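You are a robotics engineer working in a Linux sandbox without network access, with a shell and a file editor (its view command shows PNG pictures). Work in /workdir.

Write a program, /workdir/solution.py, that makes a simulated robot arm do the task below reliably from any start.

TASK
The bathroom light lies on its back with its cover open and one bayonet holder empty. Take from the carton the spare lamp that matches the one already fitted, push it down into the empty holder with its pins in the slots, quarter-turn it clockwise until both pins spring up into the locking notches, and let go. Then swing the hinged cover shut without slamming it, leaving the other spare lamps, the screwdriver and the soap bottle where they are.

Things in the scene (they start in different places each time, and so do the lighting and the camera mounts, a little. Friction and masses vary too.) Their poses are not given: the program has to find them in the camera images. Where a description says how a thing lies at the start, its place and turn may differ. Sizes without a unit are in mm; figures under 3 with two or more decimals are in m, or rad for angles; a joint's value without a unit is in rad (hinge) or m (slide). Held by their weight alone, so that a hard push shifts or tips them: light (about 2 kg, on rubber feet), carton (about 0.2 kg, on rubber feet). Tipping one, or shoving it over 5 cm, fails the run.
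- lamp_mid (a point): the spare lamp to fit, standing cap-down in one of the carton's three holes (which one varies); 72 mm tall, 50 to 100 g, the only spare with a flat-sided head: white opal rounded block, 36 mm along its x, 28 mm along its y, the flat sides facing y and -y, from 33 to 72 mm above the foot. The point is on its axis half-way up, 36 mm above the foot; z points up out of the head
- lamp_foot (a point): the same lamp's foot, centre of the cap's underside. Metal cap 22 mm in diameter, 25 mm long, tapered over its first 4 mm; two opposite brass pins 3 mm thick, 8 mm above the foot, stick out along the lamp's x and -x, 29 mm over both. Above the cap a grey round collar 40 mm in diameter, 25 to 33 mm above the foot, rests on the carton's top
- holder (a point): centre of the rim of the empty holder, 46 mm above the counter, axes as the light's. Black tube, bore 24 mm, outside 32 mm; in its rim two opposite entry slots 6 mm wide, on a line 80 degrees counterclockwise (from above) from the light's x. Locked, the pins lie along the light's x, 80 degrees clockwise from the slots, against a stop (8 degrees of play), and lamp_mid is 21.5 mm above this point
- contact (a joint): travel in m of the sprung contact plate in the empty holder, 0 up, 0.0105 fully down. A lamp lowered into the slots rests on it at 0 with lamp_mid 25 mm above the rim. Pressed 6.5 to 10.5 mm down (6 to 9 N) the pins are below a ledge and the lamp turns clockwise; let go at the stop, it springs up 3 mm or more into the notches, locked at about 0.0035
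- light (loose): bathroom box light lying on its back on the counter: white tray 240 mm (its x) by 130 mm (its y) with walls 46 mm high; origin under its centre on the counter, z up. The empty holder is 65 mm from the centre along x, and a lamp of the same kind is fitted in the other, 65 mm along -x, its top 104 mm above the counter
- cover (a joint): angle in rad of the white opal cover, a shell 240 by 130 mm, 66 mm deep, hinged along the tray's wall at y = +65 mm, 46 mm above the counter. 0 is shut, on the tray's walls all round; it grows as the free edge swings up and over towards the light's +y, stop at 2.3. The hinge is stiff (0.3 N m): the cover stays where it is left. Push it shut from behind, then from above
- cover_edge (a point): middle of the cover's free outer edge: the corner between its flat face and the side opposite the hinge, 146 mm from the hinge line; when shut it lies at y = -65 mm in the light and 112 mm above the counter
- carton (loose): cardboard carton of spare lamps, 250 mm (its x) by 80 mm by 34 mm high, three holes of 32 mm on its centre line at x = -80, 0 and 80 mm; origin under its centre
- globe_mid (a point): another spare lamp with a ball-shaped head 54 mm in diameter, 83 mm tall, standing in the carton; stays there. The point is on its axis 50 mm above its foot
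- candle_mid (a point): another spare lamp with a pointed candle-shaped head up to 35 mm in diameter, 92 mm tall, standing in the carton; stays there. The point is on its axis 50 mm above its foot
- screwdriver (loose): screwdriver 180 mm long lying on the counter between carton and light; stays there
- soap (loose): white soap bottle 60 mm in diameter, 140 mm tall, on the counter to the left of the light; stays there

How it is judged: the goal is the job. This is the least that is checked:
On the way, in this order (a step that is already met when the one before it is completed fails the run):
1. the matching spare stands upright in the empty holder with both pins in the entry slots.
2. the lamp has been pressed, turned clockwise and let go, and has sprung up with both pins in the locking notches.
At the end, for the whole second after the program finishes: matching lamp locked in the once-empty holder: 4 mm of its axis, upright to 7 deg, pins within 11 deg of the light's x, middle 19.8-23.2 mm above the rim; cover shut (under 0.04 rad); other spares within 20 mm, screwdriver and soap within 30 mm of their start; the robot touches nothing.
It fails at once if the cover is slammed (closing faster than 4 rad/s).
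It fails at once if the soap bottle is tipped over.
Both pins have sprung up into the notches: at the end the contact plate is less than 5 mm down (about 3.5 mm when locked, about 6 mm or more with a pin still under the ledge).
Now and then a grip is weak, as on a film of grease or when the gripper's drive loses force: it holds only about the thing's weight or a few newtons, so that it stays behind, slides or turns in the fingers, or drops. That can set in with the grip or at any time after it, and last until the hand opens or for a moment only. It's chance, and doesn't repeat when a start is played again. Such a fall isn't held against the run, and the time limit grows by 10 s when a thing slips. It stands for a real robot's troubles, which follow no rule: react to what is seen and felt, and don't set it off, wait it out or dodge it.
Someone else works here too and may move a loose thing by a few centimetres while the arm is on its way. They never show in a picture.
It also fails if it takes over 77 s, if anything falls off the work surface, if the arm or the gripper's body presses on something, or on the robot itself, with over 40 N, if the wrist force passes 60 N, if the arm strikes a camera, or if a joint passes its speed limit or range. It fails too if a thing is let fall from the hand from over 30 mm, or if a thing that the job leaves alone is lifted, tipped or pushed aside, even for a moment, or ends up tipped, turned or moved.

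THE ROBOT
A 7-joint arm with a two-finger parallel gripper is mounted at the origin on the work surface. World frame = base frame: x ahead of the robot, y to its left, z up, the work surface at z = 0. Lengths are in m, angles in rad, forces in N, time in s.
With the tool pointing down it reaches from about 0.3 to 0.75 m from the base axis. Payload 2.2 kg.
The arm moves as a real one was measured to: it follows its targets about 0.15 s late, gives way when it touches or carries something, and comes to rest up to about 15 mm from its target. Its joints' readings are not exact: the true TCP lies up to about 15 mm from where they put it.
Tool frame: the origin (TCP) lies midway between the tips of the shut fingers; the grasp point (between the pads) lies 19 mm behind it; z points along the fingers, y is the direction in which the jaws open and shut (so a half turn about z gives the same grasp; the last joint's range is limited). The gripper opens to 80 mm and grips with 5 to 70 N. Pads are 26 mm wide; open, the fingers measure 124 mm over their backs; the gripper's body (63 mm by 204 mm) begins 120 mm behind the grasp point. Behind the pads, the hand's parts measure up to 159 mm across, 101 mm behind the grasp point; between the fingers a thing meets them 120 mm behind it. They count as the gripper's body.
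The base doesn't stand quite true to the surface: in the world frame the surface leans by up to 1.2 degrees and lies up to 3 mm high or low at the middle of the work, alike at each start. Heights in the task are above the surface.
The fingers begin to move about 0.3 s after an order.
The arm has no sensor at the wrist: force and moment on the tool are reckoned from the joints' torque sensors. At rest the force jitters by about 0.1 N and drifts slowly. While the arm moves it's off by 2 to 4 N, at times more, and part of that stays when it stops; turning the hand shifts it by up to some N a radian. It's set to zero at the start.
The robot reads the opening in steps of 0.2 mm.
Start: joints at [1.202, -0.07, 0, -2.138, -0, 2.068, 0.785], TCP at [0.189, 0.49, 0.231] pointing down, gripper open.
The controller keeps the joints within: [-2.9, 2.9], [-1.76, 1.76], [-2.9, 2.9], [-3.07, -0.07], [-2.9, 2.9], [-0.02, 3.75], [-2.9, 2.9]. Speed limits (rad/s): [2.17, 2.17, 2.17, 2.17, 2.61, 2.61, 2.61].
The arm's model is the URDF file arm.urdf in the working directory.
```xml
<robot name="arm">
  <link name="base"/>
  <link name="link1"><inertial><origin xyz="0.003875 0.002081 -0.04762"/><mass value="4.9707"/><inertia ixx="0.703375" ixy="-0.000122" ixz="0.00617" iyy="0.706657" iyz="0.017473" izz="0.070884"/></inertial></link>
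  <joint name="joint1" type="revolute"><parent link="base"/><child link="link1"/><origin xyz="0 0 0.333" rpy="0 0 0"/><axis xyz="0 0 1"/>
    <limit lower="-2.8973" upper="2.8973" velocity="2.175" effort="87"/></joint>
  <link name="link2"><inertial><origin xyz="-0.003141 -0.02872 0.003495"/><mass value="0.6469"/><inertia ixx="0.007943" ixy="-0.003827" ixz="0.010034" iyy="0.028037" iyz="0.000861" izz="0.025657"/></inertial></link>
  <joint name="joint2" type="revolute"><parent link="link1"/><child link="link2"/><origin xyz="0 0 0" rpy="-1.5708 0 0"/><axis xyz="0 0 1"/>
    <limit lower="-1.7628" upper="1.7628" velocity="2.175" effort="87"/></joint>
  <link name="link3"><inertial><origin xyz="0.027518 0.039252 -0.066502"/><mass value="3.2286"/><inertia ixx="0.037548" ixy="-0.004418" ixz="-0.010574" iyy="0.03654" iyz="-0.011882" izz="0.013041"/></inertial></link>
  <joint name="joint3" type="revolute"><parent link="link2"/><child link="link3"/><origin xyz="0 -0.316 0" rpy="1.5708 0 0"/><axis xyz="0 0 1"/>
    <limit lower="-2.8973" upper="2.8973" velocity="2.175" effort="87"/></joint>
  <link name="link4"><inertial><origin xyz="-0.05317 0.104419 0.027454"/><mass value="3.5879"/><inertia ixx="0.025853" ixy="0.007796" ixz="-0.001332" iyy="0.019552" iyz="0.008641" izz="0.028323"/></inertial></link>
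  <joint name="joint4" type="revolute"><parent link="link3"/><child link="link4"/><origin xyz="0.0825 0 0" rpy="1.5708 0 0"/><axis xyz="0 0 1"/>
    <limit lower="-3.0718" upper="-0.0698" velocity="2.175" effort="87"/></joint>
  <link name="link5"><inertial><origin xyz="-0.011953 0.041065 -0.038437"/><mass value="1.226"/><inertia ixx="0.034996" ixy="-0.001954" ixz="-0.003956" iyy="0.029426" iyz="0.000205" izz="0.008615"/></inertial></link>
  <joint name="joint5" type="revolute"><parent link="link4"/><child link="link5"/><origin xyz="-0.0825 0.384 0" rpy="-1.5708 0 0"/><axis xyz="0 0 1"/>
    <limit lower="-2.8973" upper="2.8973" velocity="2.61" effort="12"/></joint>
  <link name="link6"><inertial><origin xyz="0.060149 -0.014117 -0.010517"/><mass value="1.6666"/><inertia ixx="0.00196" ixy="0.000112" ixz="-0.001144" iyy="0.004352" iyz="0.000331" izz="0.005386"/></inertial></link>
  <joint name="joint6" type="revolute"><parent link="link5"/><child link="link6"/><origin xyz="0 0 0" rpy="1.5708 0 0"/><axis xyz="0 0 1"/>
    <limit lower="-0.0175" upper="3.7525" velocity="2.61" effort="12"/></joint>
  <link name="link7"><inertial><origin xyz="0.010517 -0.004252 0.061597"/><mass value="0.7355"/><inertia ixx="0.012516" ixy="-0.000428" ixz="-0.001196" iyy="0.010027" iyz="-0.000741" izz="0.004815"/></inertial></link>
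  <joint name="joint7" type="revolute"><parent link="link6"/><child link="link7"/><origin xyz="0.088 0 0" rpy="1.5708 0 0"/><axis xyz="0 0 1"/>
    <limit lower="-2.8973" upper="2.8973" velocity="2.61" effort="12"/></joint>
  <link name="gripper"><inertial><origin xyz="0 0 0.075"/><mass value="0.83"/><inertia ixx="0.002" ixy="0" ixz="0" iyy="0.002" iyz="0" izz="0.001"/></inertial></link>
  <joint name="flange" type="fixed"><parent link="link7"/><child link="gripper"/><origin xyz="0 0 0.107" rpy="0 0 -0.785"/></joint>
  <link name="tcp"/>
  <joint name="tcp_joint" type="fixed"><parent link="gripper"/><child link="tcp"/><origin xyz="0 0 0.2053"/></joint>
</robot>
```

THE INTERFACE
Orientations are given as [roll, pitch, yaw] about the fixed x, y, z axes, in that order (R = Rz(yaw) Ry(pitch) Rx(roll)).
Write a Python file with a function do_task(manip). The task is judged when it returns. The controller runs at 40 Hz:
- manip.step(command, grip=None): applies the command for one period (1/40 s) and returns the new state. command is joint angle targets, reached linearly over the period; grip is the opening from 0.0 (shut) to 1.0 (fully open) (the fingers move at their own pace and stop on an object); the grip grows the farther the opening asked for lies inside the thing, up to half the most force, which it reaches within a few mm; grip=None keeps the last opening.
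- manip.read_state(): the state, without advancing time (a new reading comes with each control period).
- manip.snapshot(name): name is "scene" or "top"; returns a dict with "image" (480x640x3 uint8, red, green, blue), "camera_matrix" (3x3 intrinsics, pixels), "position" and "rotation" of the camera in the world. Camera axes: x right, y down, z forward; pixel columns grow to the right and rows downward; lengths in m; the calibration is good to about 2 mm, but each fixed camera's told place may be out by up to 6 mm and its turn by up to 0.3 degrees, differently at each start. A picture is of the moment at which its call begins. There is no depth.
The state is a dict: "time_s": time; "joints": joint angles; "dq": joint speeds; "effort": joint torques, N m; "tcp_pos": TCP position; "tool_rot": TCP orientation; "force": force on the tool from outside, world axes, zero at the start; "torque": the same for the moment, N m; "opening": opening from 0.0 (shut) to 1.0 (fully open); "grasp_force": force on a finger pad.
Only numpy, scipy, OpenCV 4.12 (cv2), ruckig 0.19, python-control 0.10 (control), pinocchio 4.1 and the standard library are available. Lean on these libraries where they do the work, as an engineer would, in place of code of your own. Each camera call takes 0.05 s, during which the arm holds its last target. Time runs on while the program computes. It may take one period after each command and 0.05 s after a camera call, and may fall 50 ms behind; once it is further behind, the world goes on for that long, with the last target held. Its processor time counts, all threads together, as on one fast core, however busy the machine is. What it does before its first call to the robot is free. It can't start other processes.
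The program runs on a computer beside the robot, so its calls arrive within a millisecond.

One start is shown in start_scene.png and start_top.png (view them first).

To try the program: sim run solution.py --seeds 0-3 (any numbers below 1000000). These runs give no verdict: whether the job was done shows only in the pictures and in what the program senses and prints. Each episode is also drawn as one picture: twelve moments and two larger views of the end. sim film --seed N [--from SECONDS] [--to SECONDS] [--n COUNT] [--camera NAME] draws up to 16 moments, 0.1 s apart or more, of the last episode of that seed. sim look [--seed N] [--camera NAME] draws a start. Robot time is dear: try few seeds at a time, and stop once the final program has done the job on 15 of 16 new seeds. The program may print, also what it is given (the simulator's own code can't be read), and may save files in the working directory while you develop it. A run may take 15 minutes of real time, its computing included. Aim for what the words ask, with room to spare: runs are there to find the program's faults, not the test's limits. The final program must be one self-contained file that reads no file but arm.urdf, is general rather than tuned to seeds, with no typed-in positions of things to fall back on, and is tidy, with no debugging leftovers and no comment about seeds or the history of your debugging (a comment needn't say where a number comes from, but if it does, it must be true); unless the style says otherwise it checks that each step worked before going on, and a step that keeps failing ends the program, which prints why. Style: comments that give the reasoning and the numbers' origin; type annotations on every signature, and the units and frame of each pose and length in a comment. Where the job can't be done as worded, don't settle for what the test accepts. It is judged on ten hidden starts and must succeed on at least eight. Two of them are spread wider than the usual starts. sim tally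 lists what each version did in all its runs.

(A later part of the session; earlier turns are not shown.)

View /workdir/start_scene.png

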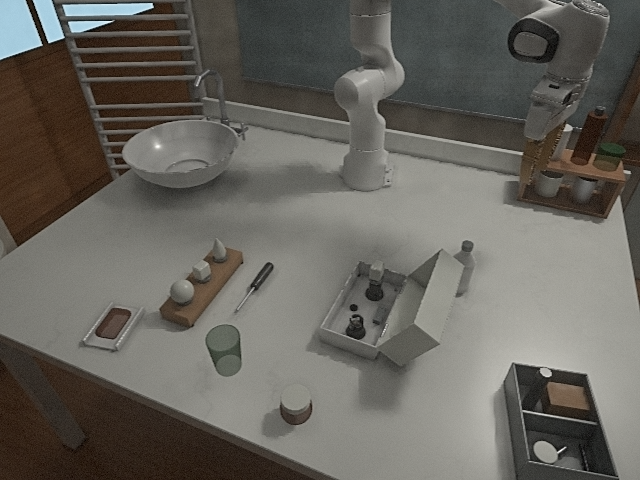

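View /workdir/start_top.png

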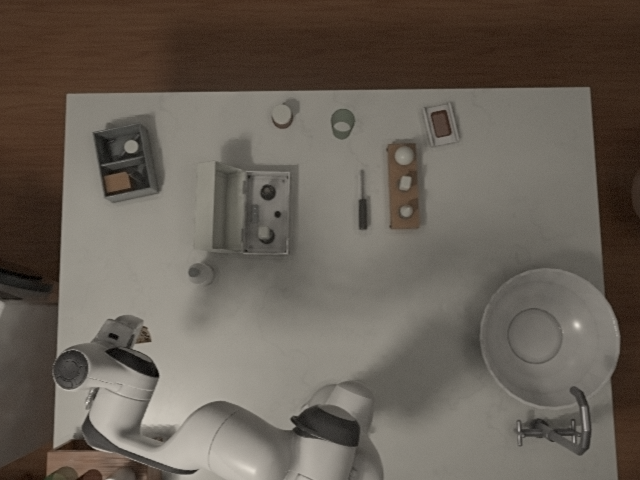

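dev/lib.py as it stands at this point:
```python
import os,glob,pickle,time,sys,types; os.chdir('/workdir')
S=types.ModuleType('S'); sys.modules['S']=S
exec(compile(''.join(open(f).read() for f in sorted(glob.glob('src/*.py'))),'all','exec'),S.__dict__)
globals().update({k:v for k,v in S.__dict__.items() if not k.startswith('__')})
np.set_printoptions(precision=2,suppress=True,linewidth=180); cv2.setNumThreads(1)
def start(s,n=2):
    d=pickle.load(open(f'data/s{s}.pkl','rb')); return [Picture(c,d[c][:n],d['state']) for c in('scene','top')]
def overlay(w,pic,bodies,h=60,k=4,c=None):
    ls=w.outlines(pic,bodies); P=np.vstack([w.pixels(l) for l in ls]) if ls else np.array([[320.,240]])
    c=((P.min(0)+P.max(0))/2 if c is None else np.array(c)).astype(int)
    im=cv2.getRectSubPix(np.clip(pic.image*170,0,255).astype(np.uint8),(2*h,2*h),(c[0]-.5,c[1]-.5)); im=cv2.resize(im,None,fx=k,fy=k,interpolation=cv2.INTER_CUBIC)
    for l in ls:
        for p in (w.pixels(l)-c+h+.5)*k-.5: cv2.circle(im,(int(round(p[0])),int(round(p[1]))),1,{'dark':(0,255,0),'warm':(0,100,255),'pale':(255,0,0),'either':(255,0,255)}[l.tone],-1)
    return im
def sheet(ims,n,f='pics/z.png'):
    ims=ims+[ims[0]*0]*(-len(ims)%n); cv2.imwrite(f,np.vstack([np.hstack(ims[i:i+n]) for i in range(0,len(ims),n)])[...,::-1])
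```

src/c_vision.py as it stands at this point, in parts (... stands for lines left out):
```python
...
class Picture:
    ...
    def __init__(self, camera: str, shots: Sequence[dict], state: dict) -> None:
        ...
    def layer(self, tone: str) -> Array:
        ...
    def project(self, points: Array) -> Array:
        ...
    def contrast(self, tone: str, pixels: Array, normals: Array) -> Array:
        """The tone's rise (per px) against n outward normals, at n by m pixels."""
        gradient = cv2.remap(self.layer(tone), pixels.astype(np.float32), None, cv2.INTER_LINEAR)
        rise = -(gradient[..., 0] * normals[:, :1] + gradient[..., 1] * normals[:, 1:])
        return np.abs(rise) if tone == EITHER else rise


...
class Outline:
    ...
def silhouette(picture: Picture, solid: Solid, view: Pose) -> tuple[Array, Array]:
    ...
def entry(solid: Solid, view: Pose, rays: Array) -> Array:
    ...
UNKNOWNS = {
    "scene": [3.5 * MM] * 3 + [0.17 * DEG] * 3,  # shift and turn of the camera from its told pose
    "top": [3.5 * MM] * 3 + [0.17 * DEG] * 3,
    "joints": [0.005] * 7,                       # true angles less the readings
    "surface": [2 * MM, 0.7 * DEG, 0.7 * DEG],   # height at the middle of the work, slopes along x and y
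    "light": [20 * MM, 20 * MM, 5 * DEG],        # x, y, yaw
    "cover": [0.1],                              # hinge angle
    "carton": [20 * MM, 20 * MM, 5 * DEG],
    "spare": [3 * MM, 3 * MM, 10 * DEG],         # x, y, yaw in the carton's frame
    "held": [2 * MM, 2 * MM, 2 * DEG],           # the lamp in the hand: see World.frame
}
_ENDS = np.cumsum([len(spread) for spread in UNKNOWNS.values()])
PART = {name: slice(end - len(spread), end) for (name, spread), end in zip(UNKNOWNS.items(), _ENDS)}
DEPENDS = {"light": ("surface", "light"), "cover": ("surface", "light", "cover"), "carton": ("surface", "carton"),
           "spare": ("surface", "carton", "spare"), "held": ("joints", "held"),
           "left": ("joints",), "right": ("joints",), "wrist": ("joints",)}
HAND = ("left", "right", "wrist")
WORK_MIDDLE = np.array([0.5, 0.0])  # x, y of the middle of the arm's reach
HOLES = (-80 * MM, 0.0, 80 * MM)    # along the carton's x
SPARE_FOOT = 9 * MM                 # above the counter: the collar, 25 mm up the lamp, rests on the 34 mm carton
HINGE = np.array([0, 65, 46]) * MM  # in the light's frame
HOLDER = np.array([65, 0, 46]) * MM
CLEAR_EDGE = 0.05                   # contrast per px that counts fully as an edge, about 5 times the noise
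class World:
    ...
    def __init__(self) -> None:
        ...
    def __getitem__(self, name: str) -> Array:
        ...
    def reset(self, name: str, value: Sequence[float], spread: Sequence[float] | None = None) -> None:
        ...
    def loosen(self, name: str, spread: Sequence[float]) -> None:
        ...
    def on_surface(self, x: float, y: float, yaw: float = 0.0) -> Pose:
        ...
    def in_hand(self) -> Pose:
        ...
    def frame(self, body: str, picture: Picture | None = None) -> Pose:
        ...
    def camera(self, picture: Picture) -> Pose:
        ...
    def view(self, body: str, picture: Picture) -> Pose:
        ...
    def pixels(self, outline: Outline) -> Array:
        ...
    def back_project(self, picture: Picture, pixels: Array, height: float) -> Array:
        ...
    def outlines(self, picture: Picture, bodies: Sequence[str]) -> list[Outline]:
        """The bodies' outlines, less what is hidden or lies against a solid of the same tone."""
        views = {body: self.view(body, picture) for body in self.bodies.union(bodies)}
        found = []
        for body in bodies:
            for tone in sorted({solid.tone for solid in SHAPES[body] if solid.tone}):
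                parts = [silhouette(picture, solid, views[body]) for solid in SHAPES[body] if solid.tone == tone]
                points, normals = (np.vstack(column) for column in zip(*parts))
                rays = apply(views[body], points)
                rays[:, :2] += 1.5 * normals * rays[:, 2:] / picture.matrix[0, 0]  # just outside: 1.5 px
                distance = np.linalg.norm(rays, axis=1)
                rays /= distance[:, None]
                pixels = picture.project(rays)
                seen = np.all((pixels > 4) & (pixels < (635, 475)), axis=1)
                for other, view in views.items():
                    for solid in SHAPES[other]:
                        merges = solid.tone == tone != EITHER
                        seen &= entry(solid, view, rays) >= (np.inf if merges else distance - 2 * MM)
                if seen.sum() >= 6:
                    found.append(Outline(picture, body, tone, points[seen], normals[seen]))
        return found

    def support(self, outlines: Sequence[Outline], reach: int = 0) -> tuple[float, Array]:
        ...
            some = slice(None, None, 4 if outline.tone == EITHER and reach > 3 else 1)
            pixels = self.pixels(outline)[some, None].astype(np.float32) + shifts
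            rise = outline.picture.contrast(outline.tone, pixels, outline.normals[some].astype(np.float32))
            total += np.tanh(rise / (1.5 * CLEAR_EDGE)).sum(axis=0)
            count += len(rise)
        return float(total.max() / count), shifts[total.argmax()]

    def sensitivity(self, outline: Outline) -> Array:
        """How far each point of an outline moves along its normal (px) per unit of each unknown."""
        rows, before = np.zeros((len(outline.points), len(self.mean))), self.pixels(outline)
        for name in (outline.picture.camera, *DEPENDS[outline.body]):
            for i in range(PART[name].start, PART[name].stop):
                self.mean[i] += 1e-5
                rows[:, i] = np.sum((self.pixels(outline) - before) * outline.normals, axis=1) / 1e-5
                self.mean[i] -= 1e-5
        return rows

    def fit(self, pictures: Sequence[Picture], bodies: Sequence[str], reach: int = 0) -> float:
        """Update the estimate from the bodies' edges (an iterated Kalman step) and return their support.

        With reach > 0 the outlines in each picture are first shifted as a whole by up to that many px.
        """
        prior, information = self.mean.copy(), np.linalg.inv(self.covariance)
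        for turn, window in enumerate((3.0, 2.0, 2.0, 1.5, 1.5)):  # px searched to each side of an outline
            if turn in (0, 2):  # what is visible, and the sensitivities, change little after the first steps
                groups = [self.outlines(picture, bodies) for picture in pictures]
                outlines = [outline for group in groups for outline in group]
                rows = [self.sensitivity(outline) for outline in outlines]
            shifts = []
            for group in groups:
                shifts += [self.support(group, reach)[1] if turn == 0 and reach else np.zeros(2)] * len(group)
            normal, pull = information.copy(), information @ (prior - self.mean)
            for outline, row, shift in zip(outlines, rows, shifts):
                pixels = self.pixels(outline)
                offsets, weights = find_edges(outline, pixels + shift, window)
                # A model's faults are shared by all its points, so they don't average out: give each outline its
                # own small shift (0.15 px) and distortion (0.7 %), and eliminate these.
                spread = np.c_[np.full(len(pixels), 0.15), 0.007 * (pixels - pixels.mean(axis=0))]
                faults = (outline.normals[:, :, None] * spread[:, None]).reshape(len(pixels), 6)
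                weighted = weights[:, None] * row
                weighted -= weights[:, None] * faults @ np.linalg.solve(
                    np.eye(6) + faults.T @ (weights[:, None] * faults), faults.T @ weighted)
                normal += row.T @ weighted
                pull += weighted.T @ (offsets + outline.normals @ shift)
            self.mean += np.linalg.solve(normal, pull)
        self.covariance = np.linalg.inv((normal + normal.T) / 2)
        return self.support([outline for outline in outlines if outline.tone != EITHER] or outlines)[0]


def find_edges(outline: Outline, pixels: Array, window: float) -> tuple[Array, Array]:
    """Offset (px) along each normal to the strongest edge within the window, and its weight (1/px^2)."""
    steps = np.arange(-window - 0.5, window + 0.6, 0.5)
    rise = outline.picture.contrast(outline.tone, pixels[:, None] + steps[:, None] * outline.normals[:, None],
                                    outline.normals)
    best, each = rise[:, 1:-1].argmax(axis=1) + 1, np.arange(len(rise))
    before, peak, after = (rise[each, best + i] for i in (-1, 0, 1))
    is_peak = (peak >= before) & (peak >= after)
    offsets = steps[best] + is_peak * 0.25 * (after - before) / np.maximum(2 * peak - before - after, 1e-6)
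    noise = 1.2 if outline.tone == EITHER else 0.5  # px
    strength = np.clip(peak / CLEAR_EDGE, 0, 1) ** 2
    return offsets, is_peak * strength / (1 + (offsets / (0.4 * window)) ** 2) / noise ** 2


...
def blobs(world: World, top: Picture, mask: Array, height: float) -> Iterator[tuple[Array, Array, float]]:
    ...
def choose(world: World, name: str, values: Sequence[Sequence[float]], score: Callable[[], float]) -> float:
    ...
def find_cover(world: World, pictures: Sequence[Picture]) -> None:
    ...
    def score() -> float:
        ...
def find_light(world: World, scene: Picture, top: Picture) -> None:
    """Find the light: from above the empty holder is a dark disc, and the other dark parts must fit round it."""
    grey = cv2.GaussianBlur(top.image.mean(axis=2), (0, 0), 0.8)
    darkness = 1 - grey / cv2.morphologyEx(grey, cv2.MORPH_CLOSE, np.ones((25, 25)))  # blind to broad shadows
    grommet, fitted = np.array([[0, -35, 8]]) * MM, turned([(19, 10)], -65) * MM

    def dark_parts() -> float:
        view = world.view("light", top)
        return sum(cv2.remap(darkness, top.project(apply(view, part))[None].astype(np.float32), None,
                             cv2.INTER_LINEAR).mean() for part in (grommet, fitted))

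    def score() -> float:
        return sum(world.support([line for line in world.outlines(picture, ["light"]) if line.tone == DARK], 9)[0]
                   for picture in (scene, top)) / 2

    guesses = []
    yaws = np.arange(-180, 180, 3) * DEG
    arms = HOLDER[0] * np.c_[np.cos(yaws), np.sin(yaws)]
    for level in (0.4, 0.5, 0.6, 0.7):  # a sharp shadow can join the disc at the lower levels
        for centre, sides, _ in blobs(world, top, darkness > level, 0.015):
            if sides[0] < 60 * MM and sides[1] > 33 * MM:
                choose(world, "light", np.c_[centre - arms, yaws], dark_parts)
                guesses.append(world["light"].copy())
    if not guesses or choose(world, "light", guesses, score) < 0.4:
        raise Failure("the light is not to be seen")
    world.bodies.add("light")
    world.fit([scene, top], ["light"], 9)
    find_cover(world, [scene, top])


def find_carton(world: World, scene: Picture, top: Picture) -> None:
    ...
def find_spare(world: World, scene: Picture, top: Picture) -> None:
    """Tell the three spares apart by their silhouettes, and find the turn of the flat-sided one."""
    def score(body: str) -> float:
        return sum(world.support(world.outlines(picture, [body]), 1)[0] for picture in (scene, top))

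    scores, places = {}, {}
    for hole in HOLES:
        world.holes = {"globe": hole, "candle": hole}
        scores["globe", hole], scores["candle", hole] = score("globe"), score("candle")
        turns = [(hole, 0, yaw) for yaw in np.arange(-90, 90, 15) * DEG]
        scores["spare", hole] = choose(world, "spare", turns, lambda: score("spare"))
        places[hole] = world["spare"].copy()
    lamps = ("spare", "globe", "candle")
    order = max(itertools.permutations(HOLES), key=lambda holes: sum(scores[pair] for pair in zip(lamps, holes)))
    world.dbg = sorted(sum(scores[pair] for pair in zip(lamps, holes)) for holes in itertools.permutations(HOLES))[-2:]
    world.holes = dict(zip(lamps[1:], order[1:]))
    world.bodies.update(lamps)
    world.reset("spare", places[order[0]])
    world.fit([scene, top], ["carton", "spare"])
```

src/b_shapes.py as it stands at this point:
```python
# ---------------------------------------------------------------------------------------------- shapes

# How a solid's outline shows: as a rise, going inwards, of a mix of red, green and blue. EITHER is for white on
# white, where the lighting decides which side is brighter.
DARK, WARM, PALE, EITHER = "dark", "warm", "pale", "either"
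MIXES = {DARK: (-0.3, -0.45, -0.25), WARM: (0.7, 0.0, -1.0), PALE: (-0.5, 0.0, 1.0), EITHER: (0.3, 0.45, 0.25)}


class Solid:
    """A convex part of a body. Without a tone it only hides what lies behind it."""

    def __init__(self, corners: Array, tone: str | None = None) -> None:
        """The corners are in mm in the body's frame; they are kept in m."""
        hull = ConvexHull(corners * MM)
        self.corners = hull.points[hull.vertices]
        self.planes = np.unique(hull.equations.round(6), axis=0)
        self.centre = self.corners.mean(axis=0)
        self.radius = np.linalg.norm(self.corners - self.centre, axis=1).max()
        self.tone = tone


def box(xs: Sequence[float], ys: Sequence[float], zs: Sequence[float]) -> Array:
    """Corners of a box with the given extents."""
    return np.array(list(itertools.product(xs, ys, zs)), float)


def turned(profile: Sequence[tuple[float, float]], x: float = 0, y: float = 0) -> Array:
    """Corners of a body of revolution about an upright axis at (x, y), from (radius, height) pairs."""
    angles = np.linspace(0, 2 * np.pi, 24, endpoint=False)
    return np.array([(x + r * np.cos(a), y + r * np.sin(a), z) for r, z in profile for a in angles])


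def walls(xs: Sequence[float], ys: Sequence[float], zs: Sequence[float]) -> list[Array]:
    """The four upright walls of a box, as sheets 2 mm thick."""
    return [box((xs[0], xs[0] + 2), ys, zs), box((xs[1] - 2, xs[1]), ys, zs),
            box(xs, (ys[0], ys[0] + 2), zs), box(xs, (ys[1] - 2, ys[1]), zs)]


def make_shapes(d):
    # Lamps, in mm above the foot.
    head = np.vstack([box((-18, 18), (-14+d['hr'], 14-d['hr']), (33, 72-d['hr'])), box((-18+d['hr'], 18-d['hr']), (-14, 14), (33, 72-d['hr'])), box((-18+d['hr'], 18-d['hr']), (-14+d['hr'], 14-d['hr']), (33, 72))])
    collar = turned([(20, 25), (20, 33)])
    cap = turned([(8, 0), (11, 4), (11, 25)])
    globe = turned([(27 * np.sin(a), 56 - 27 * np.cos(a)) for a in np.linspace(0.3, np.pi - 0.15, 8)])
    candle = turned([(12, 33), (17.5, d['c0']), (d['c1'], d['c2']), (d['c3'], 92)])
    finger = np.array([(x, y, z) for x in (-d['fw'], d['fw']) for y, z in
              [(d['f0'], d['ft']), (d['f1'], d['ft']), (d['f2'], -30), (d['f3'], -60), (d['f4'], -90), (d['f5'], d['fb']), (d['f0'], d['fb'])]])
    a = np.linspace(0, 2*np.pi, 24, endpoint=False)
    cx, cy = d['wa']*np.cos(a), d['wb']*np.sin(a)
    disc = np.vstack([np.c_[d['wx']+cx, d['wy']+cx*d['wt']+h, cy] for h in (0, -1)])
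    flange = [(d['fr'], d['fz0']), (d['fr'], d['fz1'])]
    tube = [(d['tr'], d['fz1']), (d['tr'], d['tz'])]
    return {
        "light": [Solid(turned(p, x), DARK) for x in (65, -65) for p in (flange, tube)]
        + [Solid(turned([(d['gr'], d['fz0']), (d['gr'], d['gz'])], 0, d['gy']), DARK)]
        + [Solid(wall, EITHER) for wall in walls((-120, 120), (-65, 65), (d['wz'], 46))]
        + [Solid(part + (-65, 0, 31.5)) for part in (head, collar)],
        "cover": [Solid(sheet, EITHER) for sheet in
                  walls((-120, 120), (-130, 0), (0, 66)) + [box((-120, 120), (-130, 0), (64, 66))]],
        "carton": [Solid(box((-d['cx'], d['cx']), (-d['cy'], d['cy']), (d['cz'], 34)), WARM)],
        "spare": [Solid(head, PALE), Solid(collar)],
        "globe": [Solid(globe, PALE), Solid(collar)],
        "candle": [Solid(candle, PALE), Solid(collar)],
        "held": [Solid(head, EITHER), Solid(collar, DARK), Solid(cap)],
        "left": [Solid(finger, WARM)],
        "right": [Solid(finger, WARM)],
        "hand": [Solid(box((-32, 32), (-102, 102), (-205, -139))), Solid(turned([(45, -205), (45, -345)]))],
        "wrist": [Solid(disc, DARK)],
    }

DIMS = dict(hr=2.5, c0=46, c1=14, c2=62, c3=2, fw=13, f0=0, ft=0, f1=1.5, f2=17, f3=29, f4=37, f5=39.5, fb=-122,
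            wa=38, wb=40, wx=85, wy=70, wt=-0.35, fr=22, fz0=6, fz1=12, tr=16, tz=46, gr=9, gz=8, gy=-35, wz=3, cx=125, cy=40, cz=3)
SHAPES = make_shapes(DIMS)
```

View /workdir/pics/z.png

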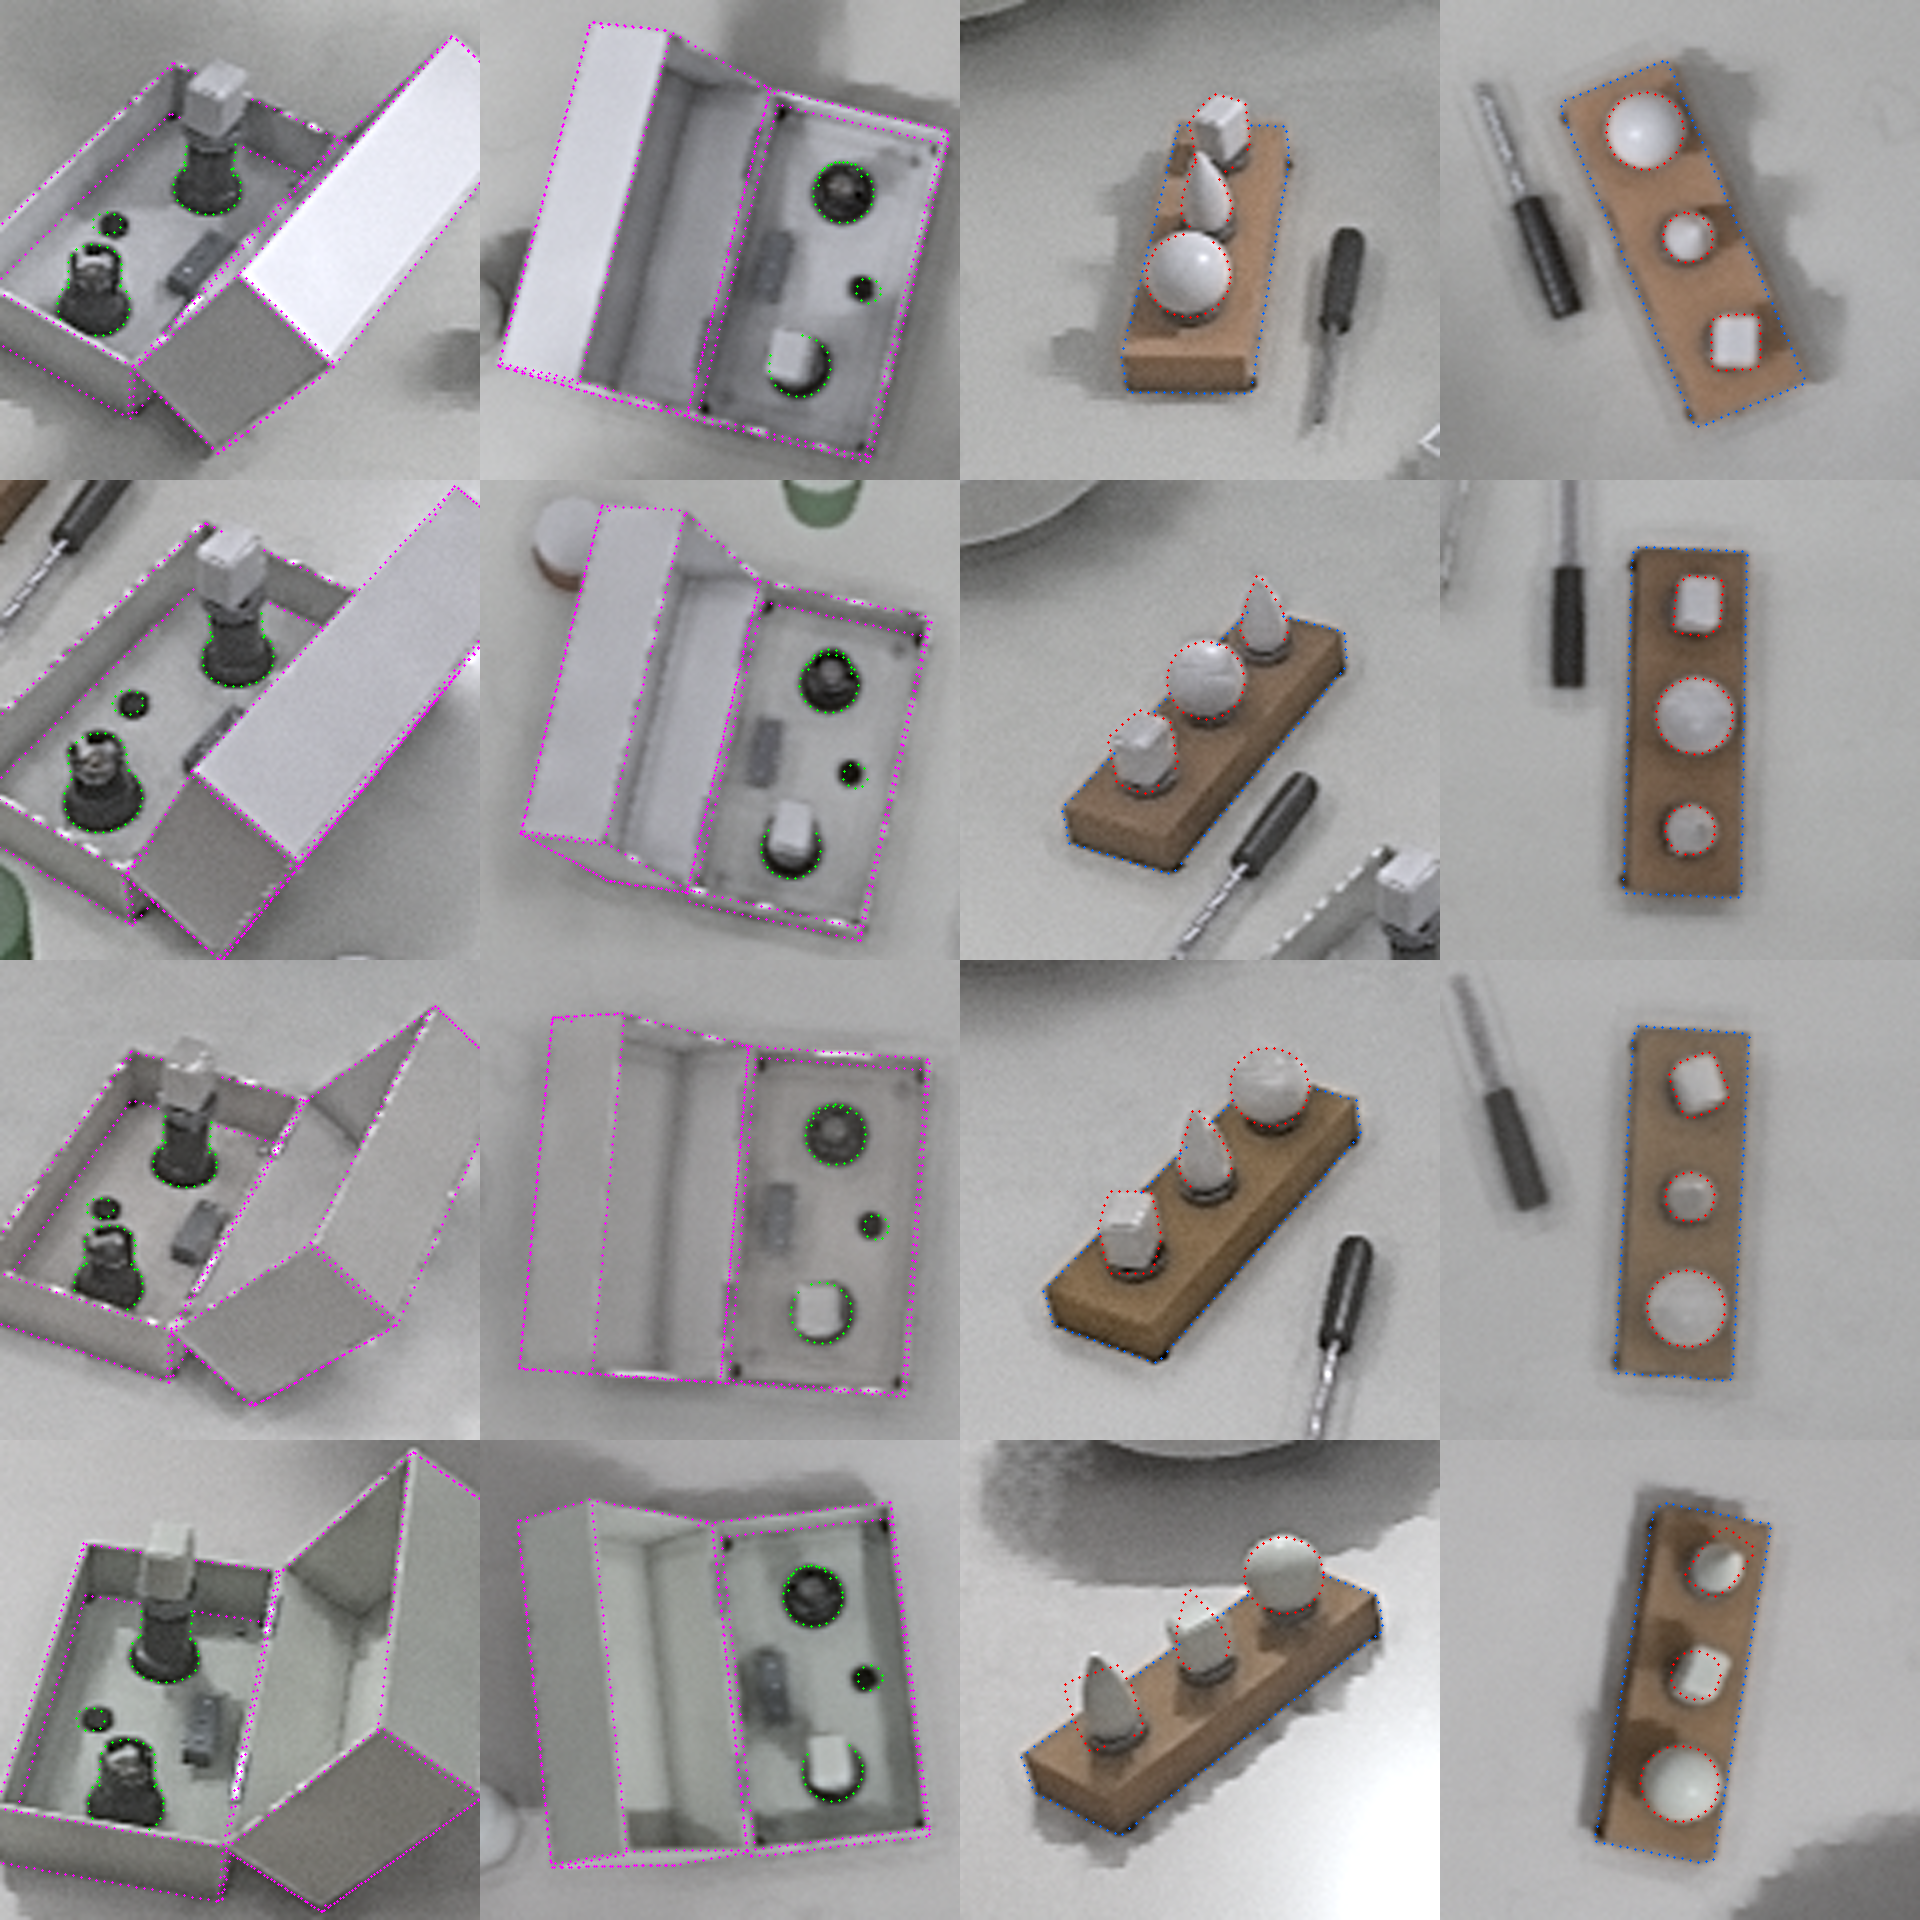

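```bash
cd /workdir; python3 - <<'E'
s=open('src/c_vision.py').read()
s=s.replace('''        return sum(cv2.remap(darkness, top.project(apply(view, part))[None].astype(np.float32), None,
                             cv2.INTER_LINEAR).mean() for part in (grommet, fitted))
''','''        spot, ring, floor = (cv2.remap(darkness, top.project(apply(view, part))[None].astype(np.float32), None,
                                       cv2.INTER_LINEAR).mean() for part in (grommet, fitted, round_grommet))
        return (spot - floor) * ring
''').replace('''    grommet, fitted = np.array([[0, -35, 8]]) * MM, turned([(19, 10)], -65) * MM
''','''    grommet, round_grommet = turned([(3, 8)], 0, -35) * MM, turned([(16, 8)], 0, -35) * MM
    fitted = turned([(19, 10)], -65) * MM
''')
s=s.replace('''    def sensitivity(''','''    def agreement(self, pictures: Sequence[Picture], bodies: Sequence[str]) -> float:
        """The share (0 to 1) of the bodies' outlines with an edge within about half a px: a test for after a fit."""
        shares = [np.zeros(1)]
        for picture in pictures:
            for outline in self.outlines(picture, bodies):
                offsets, strengths = find_edges(outline, self.pixels(outline), 1.5)
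                shares.append(strengths * np.exp(-(offsets / 0.7) ** 2))
        return float(np.concatenate(shares).mean())

    def sensitivity(''')
s=s.replace('''                offsets, weights = find_edges(outline, pixels + shift, window)
''','''                offsets, strengths = find_edges(outline, pixels + shift, window)
                noise = 1.2 if outline.tone == EITHER else 0.5  # px
                weights = strengths / (1 + (offsets / (0.4 * window)) ** 2) / noise ** 2
''').replace('''    noise = 1.2 if outline.tone == EITHER else 0.5  # px
    strength = np.clip(peak / CLEAR_EDGE, 0, 1) ** 2
    return offsets, is_peak * strength / (1 + (offsets / (0.4 * window)) ** 2) / noise ** 2
''','''    return offsets, is_peak * np.clip(peak / CLEAR_EDGE, 0, 1) ** 2
''').replace("and its weight (1/px^2)","and how clear it is (0 to 1)")
s=s.replace("np.abs(rise) if tone == EITHER else rise","np.abs(rise) if tone in (PALE, EITHER) else rise")
s=s.replace("merges = solid.tone == tone != EITHER","merges = solid.tone == tone and tone in (DARK, WARM)")
a=s.index('    def score(body: str)'); b=s.index('    lamps = (')
s=s[:a]+'''    def score(body: str) -> float:
        return world.agreement([scene], [body]) + world.agreement([top], [body])

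    scores, places = {}, {}
    for hole in HOLES:
        world.holes = {"globe": hole, "candle": hole}
        scores["globe", hole], scores["candle", hole] = score("globe"), score("candle")
        turns = [(hole, 0, yaw) for yaw in np.arange(-90, 90, 7.5) * DEG]
        scores["spare", hole] = choose(world, "spare", turns, lambda: score("spare"))
        places[hole] = world["spare"].copy()
'''+s[b:]
open('src/c_vision.py','w').write(s)
E
cat > dev/calib.py <<'E'
from lib import *
import copy
def sd(pic,solid,view,e):
    P=pic.project(apply(view,solid.corners)); l=cv2.convexHull(P.astype(np.float32),returnPoints=False)[:,0]; A=P[l]; s=np.roll(A,-1,0)-A; n=s[:,::-1]*(1,-1)/(np.linalg.norm(s,axis=1)[:,None]+1e-9)
    return (e@n.T-(A*n).sum(1)).max(1)
def calib(sets,names,prior=3.,show=True):
    """sets: list of (world,[(pic,bodies)]); one Gauss-Newton step on dims and states"""
    d=S.DIMS; steps={k:(.002 if k in('wt','wu') else .05) for k in names}; alt=[make_shapes({**d,k:d[k]+steps[k]}) for k in names]; base=make_shapes(d)
    H=np.diag([1/(prior*steps[k]/.05)**2 for k in names]); g=np.zeros(len(names)); keep=[]; R={}
    sig=np.concatenate(list(UNKNOWNS.values())).copy(); mu=np.zeros(len(sig))
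    for w,obs in sets:
        A=[];B=[];r=[]
        m0=w.mean.copy()
        for k in('scene','top','joints','surface'): m0[PART[k]]=0
        for pic,bodies in obs:
            for o in w.outlines(pic,bodies):
                px=w.pixels(o); off,st=find_edges(o,px,2.); e=px+off[:,None]*o.normals; v=w.view(o.body,pic)
                ids=[i for i,s in enumerate(base[o.body]) if s.tone==o.tone]; own=np.array(ids)[np.argmin([abs(sd(pic,base[o.body][i],v,px)) for i in ids],0)]
                Bd=np.zeros((len(px),len(names)))
                for i in ids:
                    m=own==i
                    if m.any():
                        s0=sd(pic,base[o.body][i],v,px[m])
                        for j,k in enumerate(names): Bd[m,j]=-(sd(pic,alt[j][o.body][i],v,px[m])-s0)/steps[k]
                wt=np.sqrt(st/(1+(off/.6)**2))/(1.2 if o.tone==EITHER else .5)
                A.append(w.sensitivity(o)*wt[:,None]);B.append(Bd*wt[:,None]);r.append(off*wt); R.setdefault((o.body,o.tone,pic.camera),[]).append(off[st>.5])
        A=np.vstack(A);B=np.vstack(B);r=np.concatenate(r); N=np.linalg.inv(A.T@A+np.diag(sig**-2.)); ga=A.T@r+(m0-w.mean)/sig**2
        C=A.T@B; H+=B.T@B-C.T@N@C; g+=B.T@r-C.T@N@ga; keep.append((w,N,ga,C))
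    dx=np.linalg.solve(H,g)
    for k,v in zip(names,dx): d[k]=round(float(d[k]+v),3)
    for w,N,ga,C in keep: w.mean+=N@(ga-C@dx)
    S.SHAPES.update(make_shapes(d))
    if show:
        print({k:(d[k],round(float(s),2)) for k,s in zip(names,np.sqrt(np.diag(np.linalg.inv(H))))})
        for k,v in R.items(): v=np.concatenate(v); print('  ',k,len(v),'mean %.2f mad %.2f'%(v.mean(),1.48*np.median(abs(v))))
if __name__=='__main__':
    sets=[]
    for s in range(24):
        sc,tp=start(s,4); w=World()
        for f in (find_light,find_carton,find_spare): f(w,sc,tp)
        print(s,w['light']*[1,1,57.3],w['spare']*[1e3,1e3,57.3],np.array(w.dbg))
        sets.append((w,[(p,['light','cover','carton','spare','globe','candle']) for p in (sc,tp)]))
    for i in range(4): calib(sets,'hr c0 c1 c3 fr fz0 fz1 tr tz gr gz gy wz cx cy cz'.split(),show=i==3)
    print(np.array([np.r_[w['surface']*[1e3,57.3,57.3]] for w,_ in sets]).mean(0))
    a=np.array([np.r_[w['scene'],w['top']]*1e3 for w,_ in sets]); print(a.mean(0),a.std(0))
E
OMP_NUM_THREADS=1 python3 dev/calib.py
```

```text
0 [  0.49   0.14 -13.92] [-80.    -0.6  -23.52] [2.62 3.07]
1 [ 0.62  0.05 12.79] [ 0.05 -1.27  5.32] [2.47 3.07]
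2 [  0.52   0.15 -11.62] [ 79.01   0.31 -29.75] [2.18 3.18]
3 [ 0.56 -0.01  2.4 ] [ 0.65  0.06 -7.71] [2.11 2.86]
4 [  0.65   0.02 -12.06] [79.33 -1.43 -4.55] [2.39 3.3 ]
5 [ 0.65  0.07 -5.95] [ -0.69  -0.89 -22.86] [2.36 3.  ]
6 [ 0.43  0.1  -3.37] [79.66 -1.46 27.29] [2.36 3.19]
7 [ 0.57  0.14 -7.81] [ 0.61  0.21 -0.38] [2.02 2.86]
8 [0.54 0.13 8.21] [ -1.22  -1.43 -21.31] [1.87 2.97]
9 [0.64 0.09 8.04] [-80.17  -0.28 -33.46] [2.32 3.16]
10 [  0.64   0.06 -10.02] [ -0.32  -0.38 -19.32] [2.22 3.39]
11 [  0.6    0.09 -13.19] [-80.51  -1.21  -3.64] [2.12 2.81]
12 [ 0.48  0.05 -9.63] [ 0.97 -2.73  3.35] [1.88 2.25]
13 [ 0.54  0.05 -7.06] [79.17  0.38 18.01] [2.15 2.81]
14 [ 0.46 -0.   10.32] [  1.25  -0.34 -16.87] [2.01 2.38]
15 [  0.52   0.19 -13.35] [ 0.33 -0.7  18.37] [2.48 2.72]
16 [ 0.55  0.13 -4.53] [-0.99 -1.11  9.49] [2.27 2.86]
17 [ 0.57  0.12 -3.78] [-79.68  -1.63   5.57] [2.49 2.82]
18 [  0.6    0.06 -11.79] [-0.37 -0.05 42.02] [2.14 2.97]
19 [  0.43   0.15 -12.68] [-80.48  -1.32  -1.68] [1.78 2.95]
20 [0.49 0.08 0.74] [-81.06  -1.29 -15.7 ] [2.03 2.69]
21 [  0.59   0.04 -11.9 ] [-78.88   0.31  29.03] [1.98 2.53]
22 [0.58 0.15 4.32] [-78.39   0.18   1.05] [2.17 3.08]
23 [  0.52   0.06 -11.48] [-79.43   1.02  29.36] [2.19 2.51]
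Traceback (most recent call last):
  File "/workdir/dev/calib.py", line 43, in <module>
    for i in range(4): calib(sets,'hr c0 c1 c3 fr fz0 fz1 tr tz gr gz gy wz cx cy cz'.split(),show=i==3)
                       ~~~~~^^^^^^^^^^^^^^^^^^^^^^^^^^^^^^^^^^^^^^^^^^^^^^^^^^^^^^^^^^^^^^^^^^^^^^^^^^^^
  File "/workdir/dev/calib.py", line 26, in calib
    A.append(w.sensitivity(o)*wt[:,None]);B.append(Bd*wt[:,None]);r.append(off*wt); R.setdefault((o.body,o.tone,pic.camera),[]).append(off[st>.5])
             ~~~~~~~~~~~~~^^^
  File "all", line 386, in sensitivity
KeyError: 'globe'
```

```bash
cd /workdir; sed -i 's/^def sd(/S.DEPENDS.update(globe=S.DEPENDS["carton"],candle=S.DEPENDS["carton"])\ndef sd(/' dev/calib.py; cat >> dev/calib.py <<'E'
    ims=[]
    for w,obs in sets:
        for p,_ in obs: ims.append(overlay(w,p,['spare'],h=16,k=7))
    sheet(ims,8)
E
OMP_NUM_THREADS=1 python3 dev/calib.py | tail -n +25
```

View /workdir/pics/z.png

```text
{'hr': (6.031, 0.12), 'c0': (47.361, 0.38), 'c1': (14.629, 0.13), 'c3': (1.663, 0.24), 'fr': (23.34, 0.05), 'fz0': (3.541, 0.15), 'fz1': (6.715, 0.23), 'tr': (15.639, 0.07), 'tz': (45.576, 0.21), 'gr': (9.133, 0.08), 'gz': (7.642, 0.26), 'gy': (-30.042, 0.1), 'wz': (-1.048, 0.21), 'cx': (125.675, 0.06), 'cy': (40.614, 0.04), 'cz': (-0.103, 0.12)}
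   ('light', 'dark', 'scene') 1715 mean -0.00 mad 0.23
   ('light', 'either', 'scene') 4778 mean -0.11 mad 1.08
   ('cover', 'either', 'scene') 7265 mean -0.10 mad 0.50
   ('carton', 'warm', 'scene') 2143 mean -0.08 mad 0.21
   ('spare', 'pale', 'scene') 469 mean -0.25 mad 0.63
   ('globe', 'pale', 'scene') 564 mean -0.15 mad 0.32
   ('candle', 'pale', 'scene') 422 mean -0.02 mad 0.45
   ('light', 'dark', 'top') 1454 mean 0.11 mad 0.26
   ('light', 'either', 'top') 5214 mean -0.55 mad 1.35
   ('cover', 'either', 'top') 5721 mean -0.21 mad 0.62
   ('carton', 'warm', 'top') 2529 mean 0.15 mad 0.23
   ('spare', 'pale', 'top') 536 mean -0.44 mad 0.61
   ('globe', 'pale', 'top') 715 mean -0.14 mad 0.25
   ('candle', 'pale', 'top') 458 mean -0.16 mad 0.37
[-0.51  0.49  0.22]
[ 0.93  0.21  0.3  -0.31  0.17 -0.07 -0.94 -0.21  1.26 -0.13  0.82  0.14] [1.7  1.28 1.71 1.04 1.31 1.47 1.69 1.28 2.65 1.31 1.44 1.44]
```

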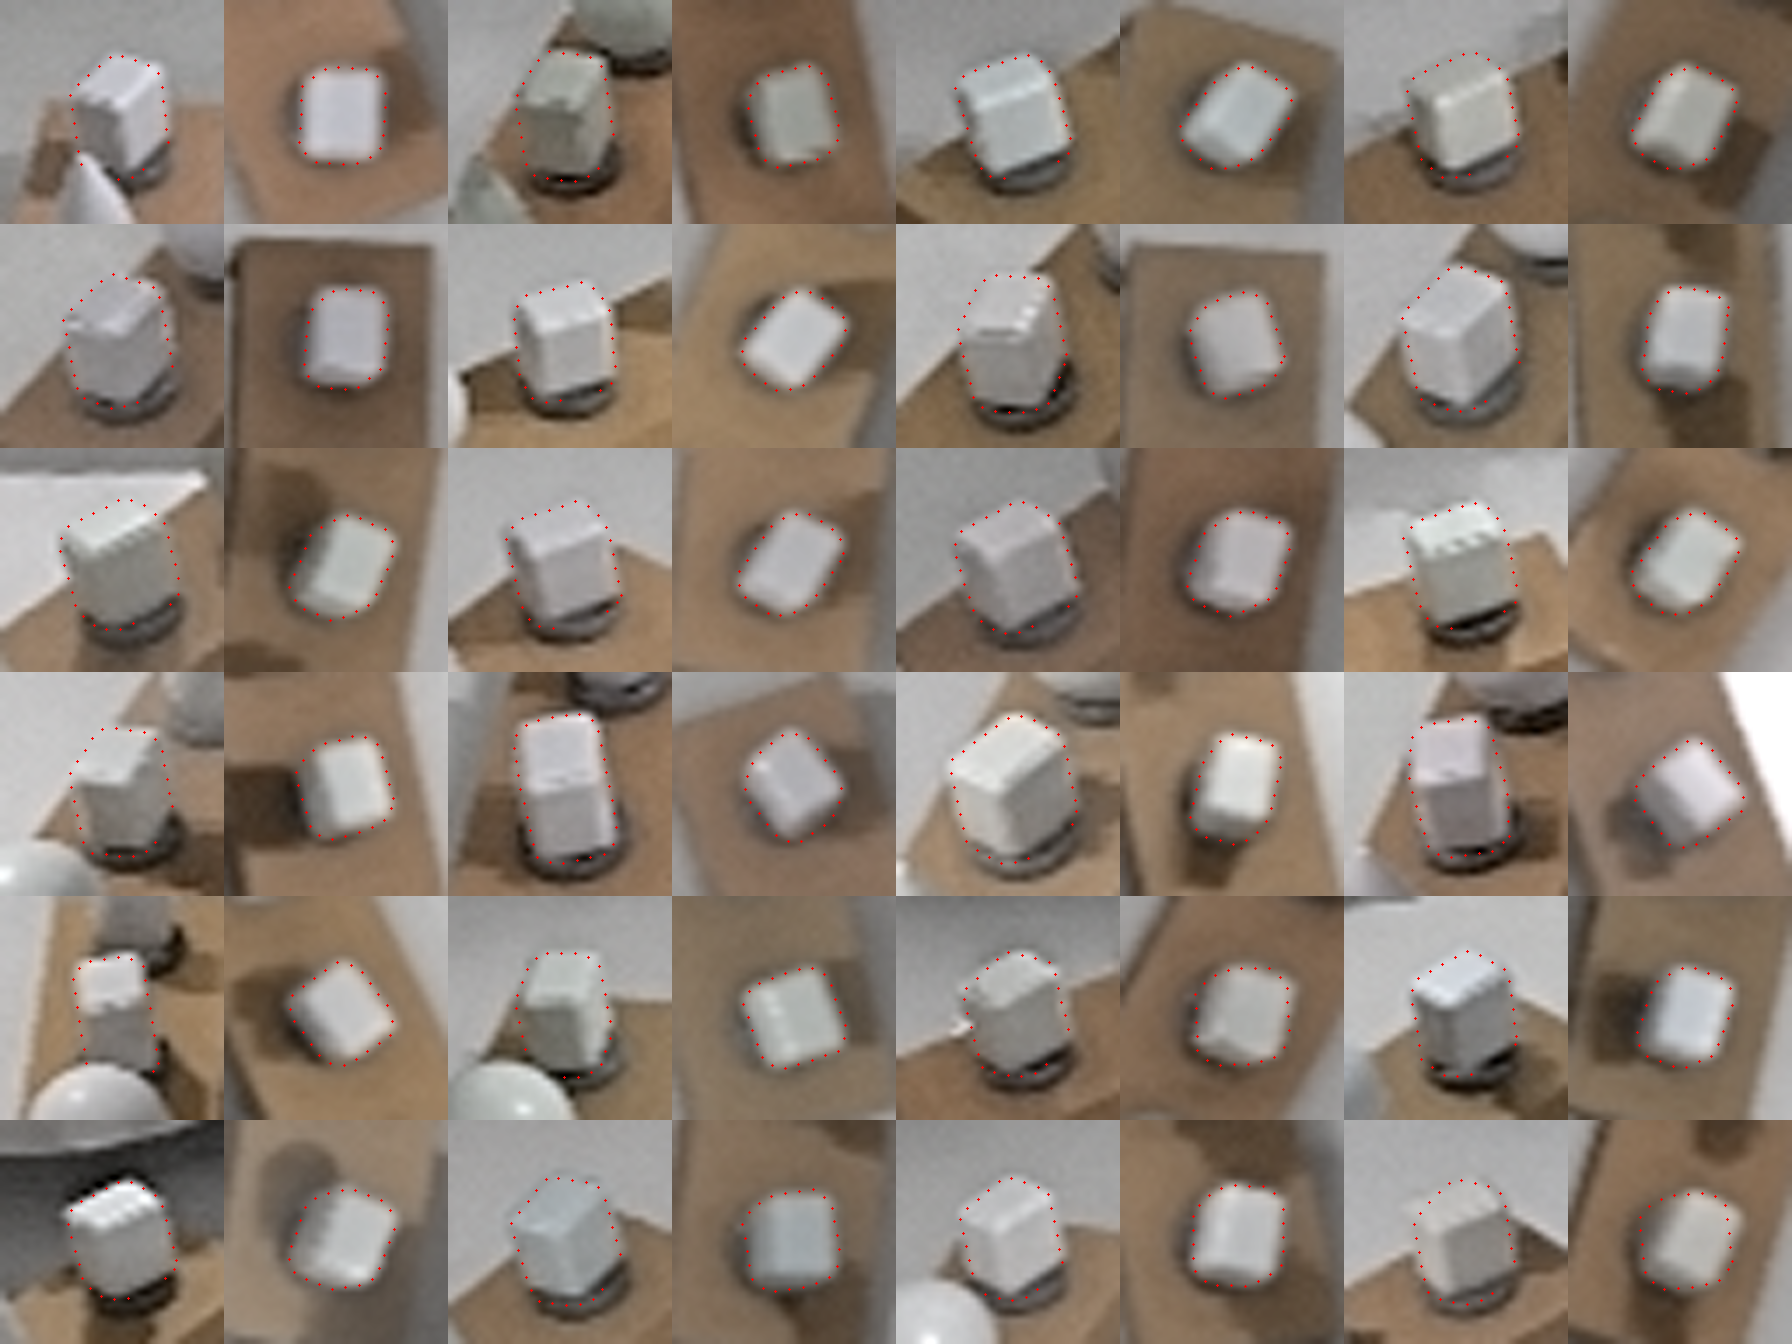

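```bash
cd /workdir; python3 - <<'E'
s=open('src/b_shapes.py').read()
a=s.index("    head = np.vstack"); b=s.index("    collar =")
s=s[:a]+"""    r=d['hr']; hx,hy,h0,h1=d['hx'],d['hy'],d['h0'],d['h1']
    head = np.vstack([box((-hx, hx), (-hy+r, hy-r), (h0+r, h1-r)), box((-hx+r, hx-r), (-hy, hy), (h0+r, h1-r)), box((-hx+r, hx-r), (-hy+r, hy-r), (h0, h1))])
"""+s[b:]
s=s.replace("PALE: (-0.5, 0.0, 1.0)","PALE: (-0.1, 0.2, 0.7)")
s=s.replace("hr=2.5, c0=46, c1=14, c2=62, c3=2,","hr=2, hx=18, hy=14, h0=33, h1=72, c0=47.4, c1=14.6, c2=62, c3=1.7,").replace("fr=22, fz0=6, fz1=12, tr=16, tz=46, gr=9, gz=8, gy=-35, wz=3, cx=125, cy=40, cz=3","fr=23.3, fz0=4, fz1=7, tr=15.7, tz=46, gr=9, gz=7.6, gy=-30, wz=0, cx=125.6, cy=40.6, cz=0, th=3")
s=s.replace("+ [Solid(wall, EITHER) for wall in walls((-120, 120), (-65, 65), (d['wz'], 46))]","+ [Solid(wall) for wall in walls((-120, 120), (-65, 65), (0, 46))]")
open('src/b_shapes.py','w').write(s)
s=open('src/c_vision.py').read()
s=s.replace("turned([(3, 8)], 0, -35) * MM, turned([(16, 8)], 0, -35)","turned([(3, 8)], 0, -30) * MM, turned([(16, 8)], 0, -30)").replace("[(19, 10)], -65","[(20, 7)], -65")
open('src/c_vision.py','w').write(s)
s=open('dev/calib.py').read()
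s=s.replace("'hr c0 c1 c3 fr fz0 fz1 tr tz gr gz gy wz cx cy cz'","'hr hx hy h0 h1 c0 c1 c3 fr fz0 fz1 tr tz gr gz gy cx cy cz'")
open('dev/calib.py','w').write(s)
E
OMP_NUM_THREADS=1 python3 dev/calib.py
```

```text
0 [  0.49   0.14 -14.01] [-79.28  -0.99 -32.28] [2.96 3.56]
1 [ 0.61  0.05 12.85] [-0.1  -1.08  5.86] [2.67 3.49]
2 [  0.52   0.15 -11.7 ] [ 79.51   1.09 -28.88] [2.4  3.58]
3 [ 0.56 -0.01  2.39] [ 0.24  0.3  -8.36] [2.32 3.21]
4 [  0.65   0.02 -12.15] [79.94 -1.59  0.24] [2.64 3.71]
5 [ 0.65  0.07 -6.02] [ -0.17   0.28 -22.27] [2.56 3.61]
6 [ 0.43  0.1  -3.16] [79.46 -1.39 27.07] [2.46 3.55]
7 [ 0.57  0.14 -7.73] [0.43 0.68 4.49] [2.12 3.24]
8 [0.54 0.13 8.37] [ -1.84  -0.83 -21.26] [2.   3.37]
9 [0.63 0.09 8.03] [-80.63   0.17 -32.55] [2.45 3.57]
10 [ 0.64  0.06 -9.99] [ -0.14   0.63 -18.77] [2.39 3.86]
11 [  0.6    0.09 -13.26] [-81.19  -0.44  -3.91] [2.46 3.28]
12 [ 0.48  0.05 -9.44] [ 1.71 -1.59  4.6 ] [2.36 2.79]
13 [ 0.54  0.05 -6.92] [79.63  0.41 18.73] [2.66 3.67]
14 [ 0.46 -0.01 10.5 ] [ -0.35  -0.59 -40.22] [2.31 3.07]
15 [  0.52   0.19 -13.15] [ 0.92 -0.04 19.4 ] [2.71 3.03]
16 [ 0.55  0.13 -4.43] [-0.76 -0.95  7.7 ] [2.64 3.01]
17 [ 0.57  0.12 -3.69] [-79.42  -0.79   7.48] [2.71 3.19]
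18 [  0.6    0.06 -11.89] [-0.61  0.07 12.35] [2.67 3.66]
19 [  0.43   0.15 -12.37] [-79.86   0.09  -0.01] [2.14 3.43]
20 [0.49 0.08 0.88] [-80.57  -0.43   2.35] [2.15 3.2 ]
21 [  0.59   0.04 -11.88] [-80.     0.44  26.12] [2.07 2.97]
22 [0.58 0.15 4.35] [-78.82   0.35 -39.35] [2.43 3.52]
23 [  0.52   0.06 -11.38] [-79.64  -0.14  13.88] [2.11 3.  ]
{'hr': (2.948, 0.25), 'hx': (16.574, 0.11), 'hy': (12.723, 0.1), 'h0': (34.808, 0.27), 'h1': (72.02, 0.26), 'c0': (48.103, 0.39), 'c1': (14.722, 0.13), 'c3': (1.732, 0.24), 'fr': (23.303, 0.05), 'fz0': (2.844, 0.17), 'fz1': (6.171, 0.24), 'tr': (15.696, 0.07), 'tz': (44.845, 0.21), 'gr': (9.112, 0.08), 'gz': (7.085, 0.27), 'gy': (-29.985, 0.1), 'cx': (125.671, 0.06), 'cy': (40.647, 0.04), 'cz': (0.166, 0.12)}
   ('light', 'dark', 'scene') 1715 mean 0.01 mad 0.21
   ('cover', 'either', 'scene') 7250 mean -0.12 mad 0.46
   ('carton', 'warm', 'scene') 2146 mean -0.07 mad 0.20
   ('spare', 'pale', 'scene') 503 mean 0.04 mad 0.36
   ('globe', 'pale', 'scene') 642 mean -0.23 mad 0.42
   ('candle', 'pale', 'scene') 464 mean -0.09 mad 0.48
   ('light', 'dark', 'top') 1459 mean 0.11 mad 0.24
   ('cover', 'either', 'top') 5753 mean -0.21 mad 0.60
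   ('carton', 'warm', 'top') 2530 mean 0.14 mad 0.23
   ('spare', 'pale', 'top') 530 mean -0.15 mad 0.27
   ('globe', 'pale', 'top') 717 mean -0.15 mad 0.25
   ('candle', 'pale', 'top') 452 mean -0.18 mad 0.35
[-0.26  0.46  0.36]
[ 0.68 -0.15  0.19  0.03  0.02  0.07 -0.69  0.14  0.6  -0.37  0.84  0.19] [1.69 1.34 1.69 1.07 1.3  1.52 1.68 1.34 2.61 1.32 1.5  1.54]
```

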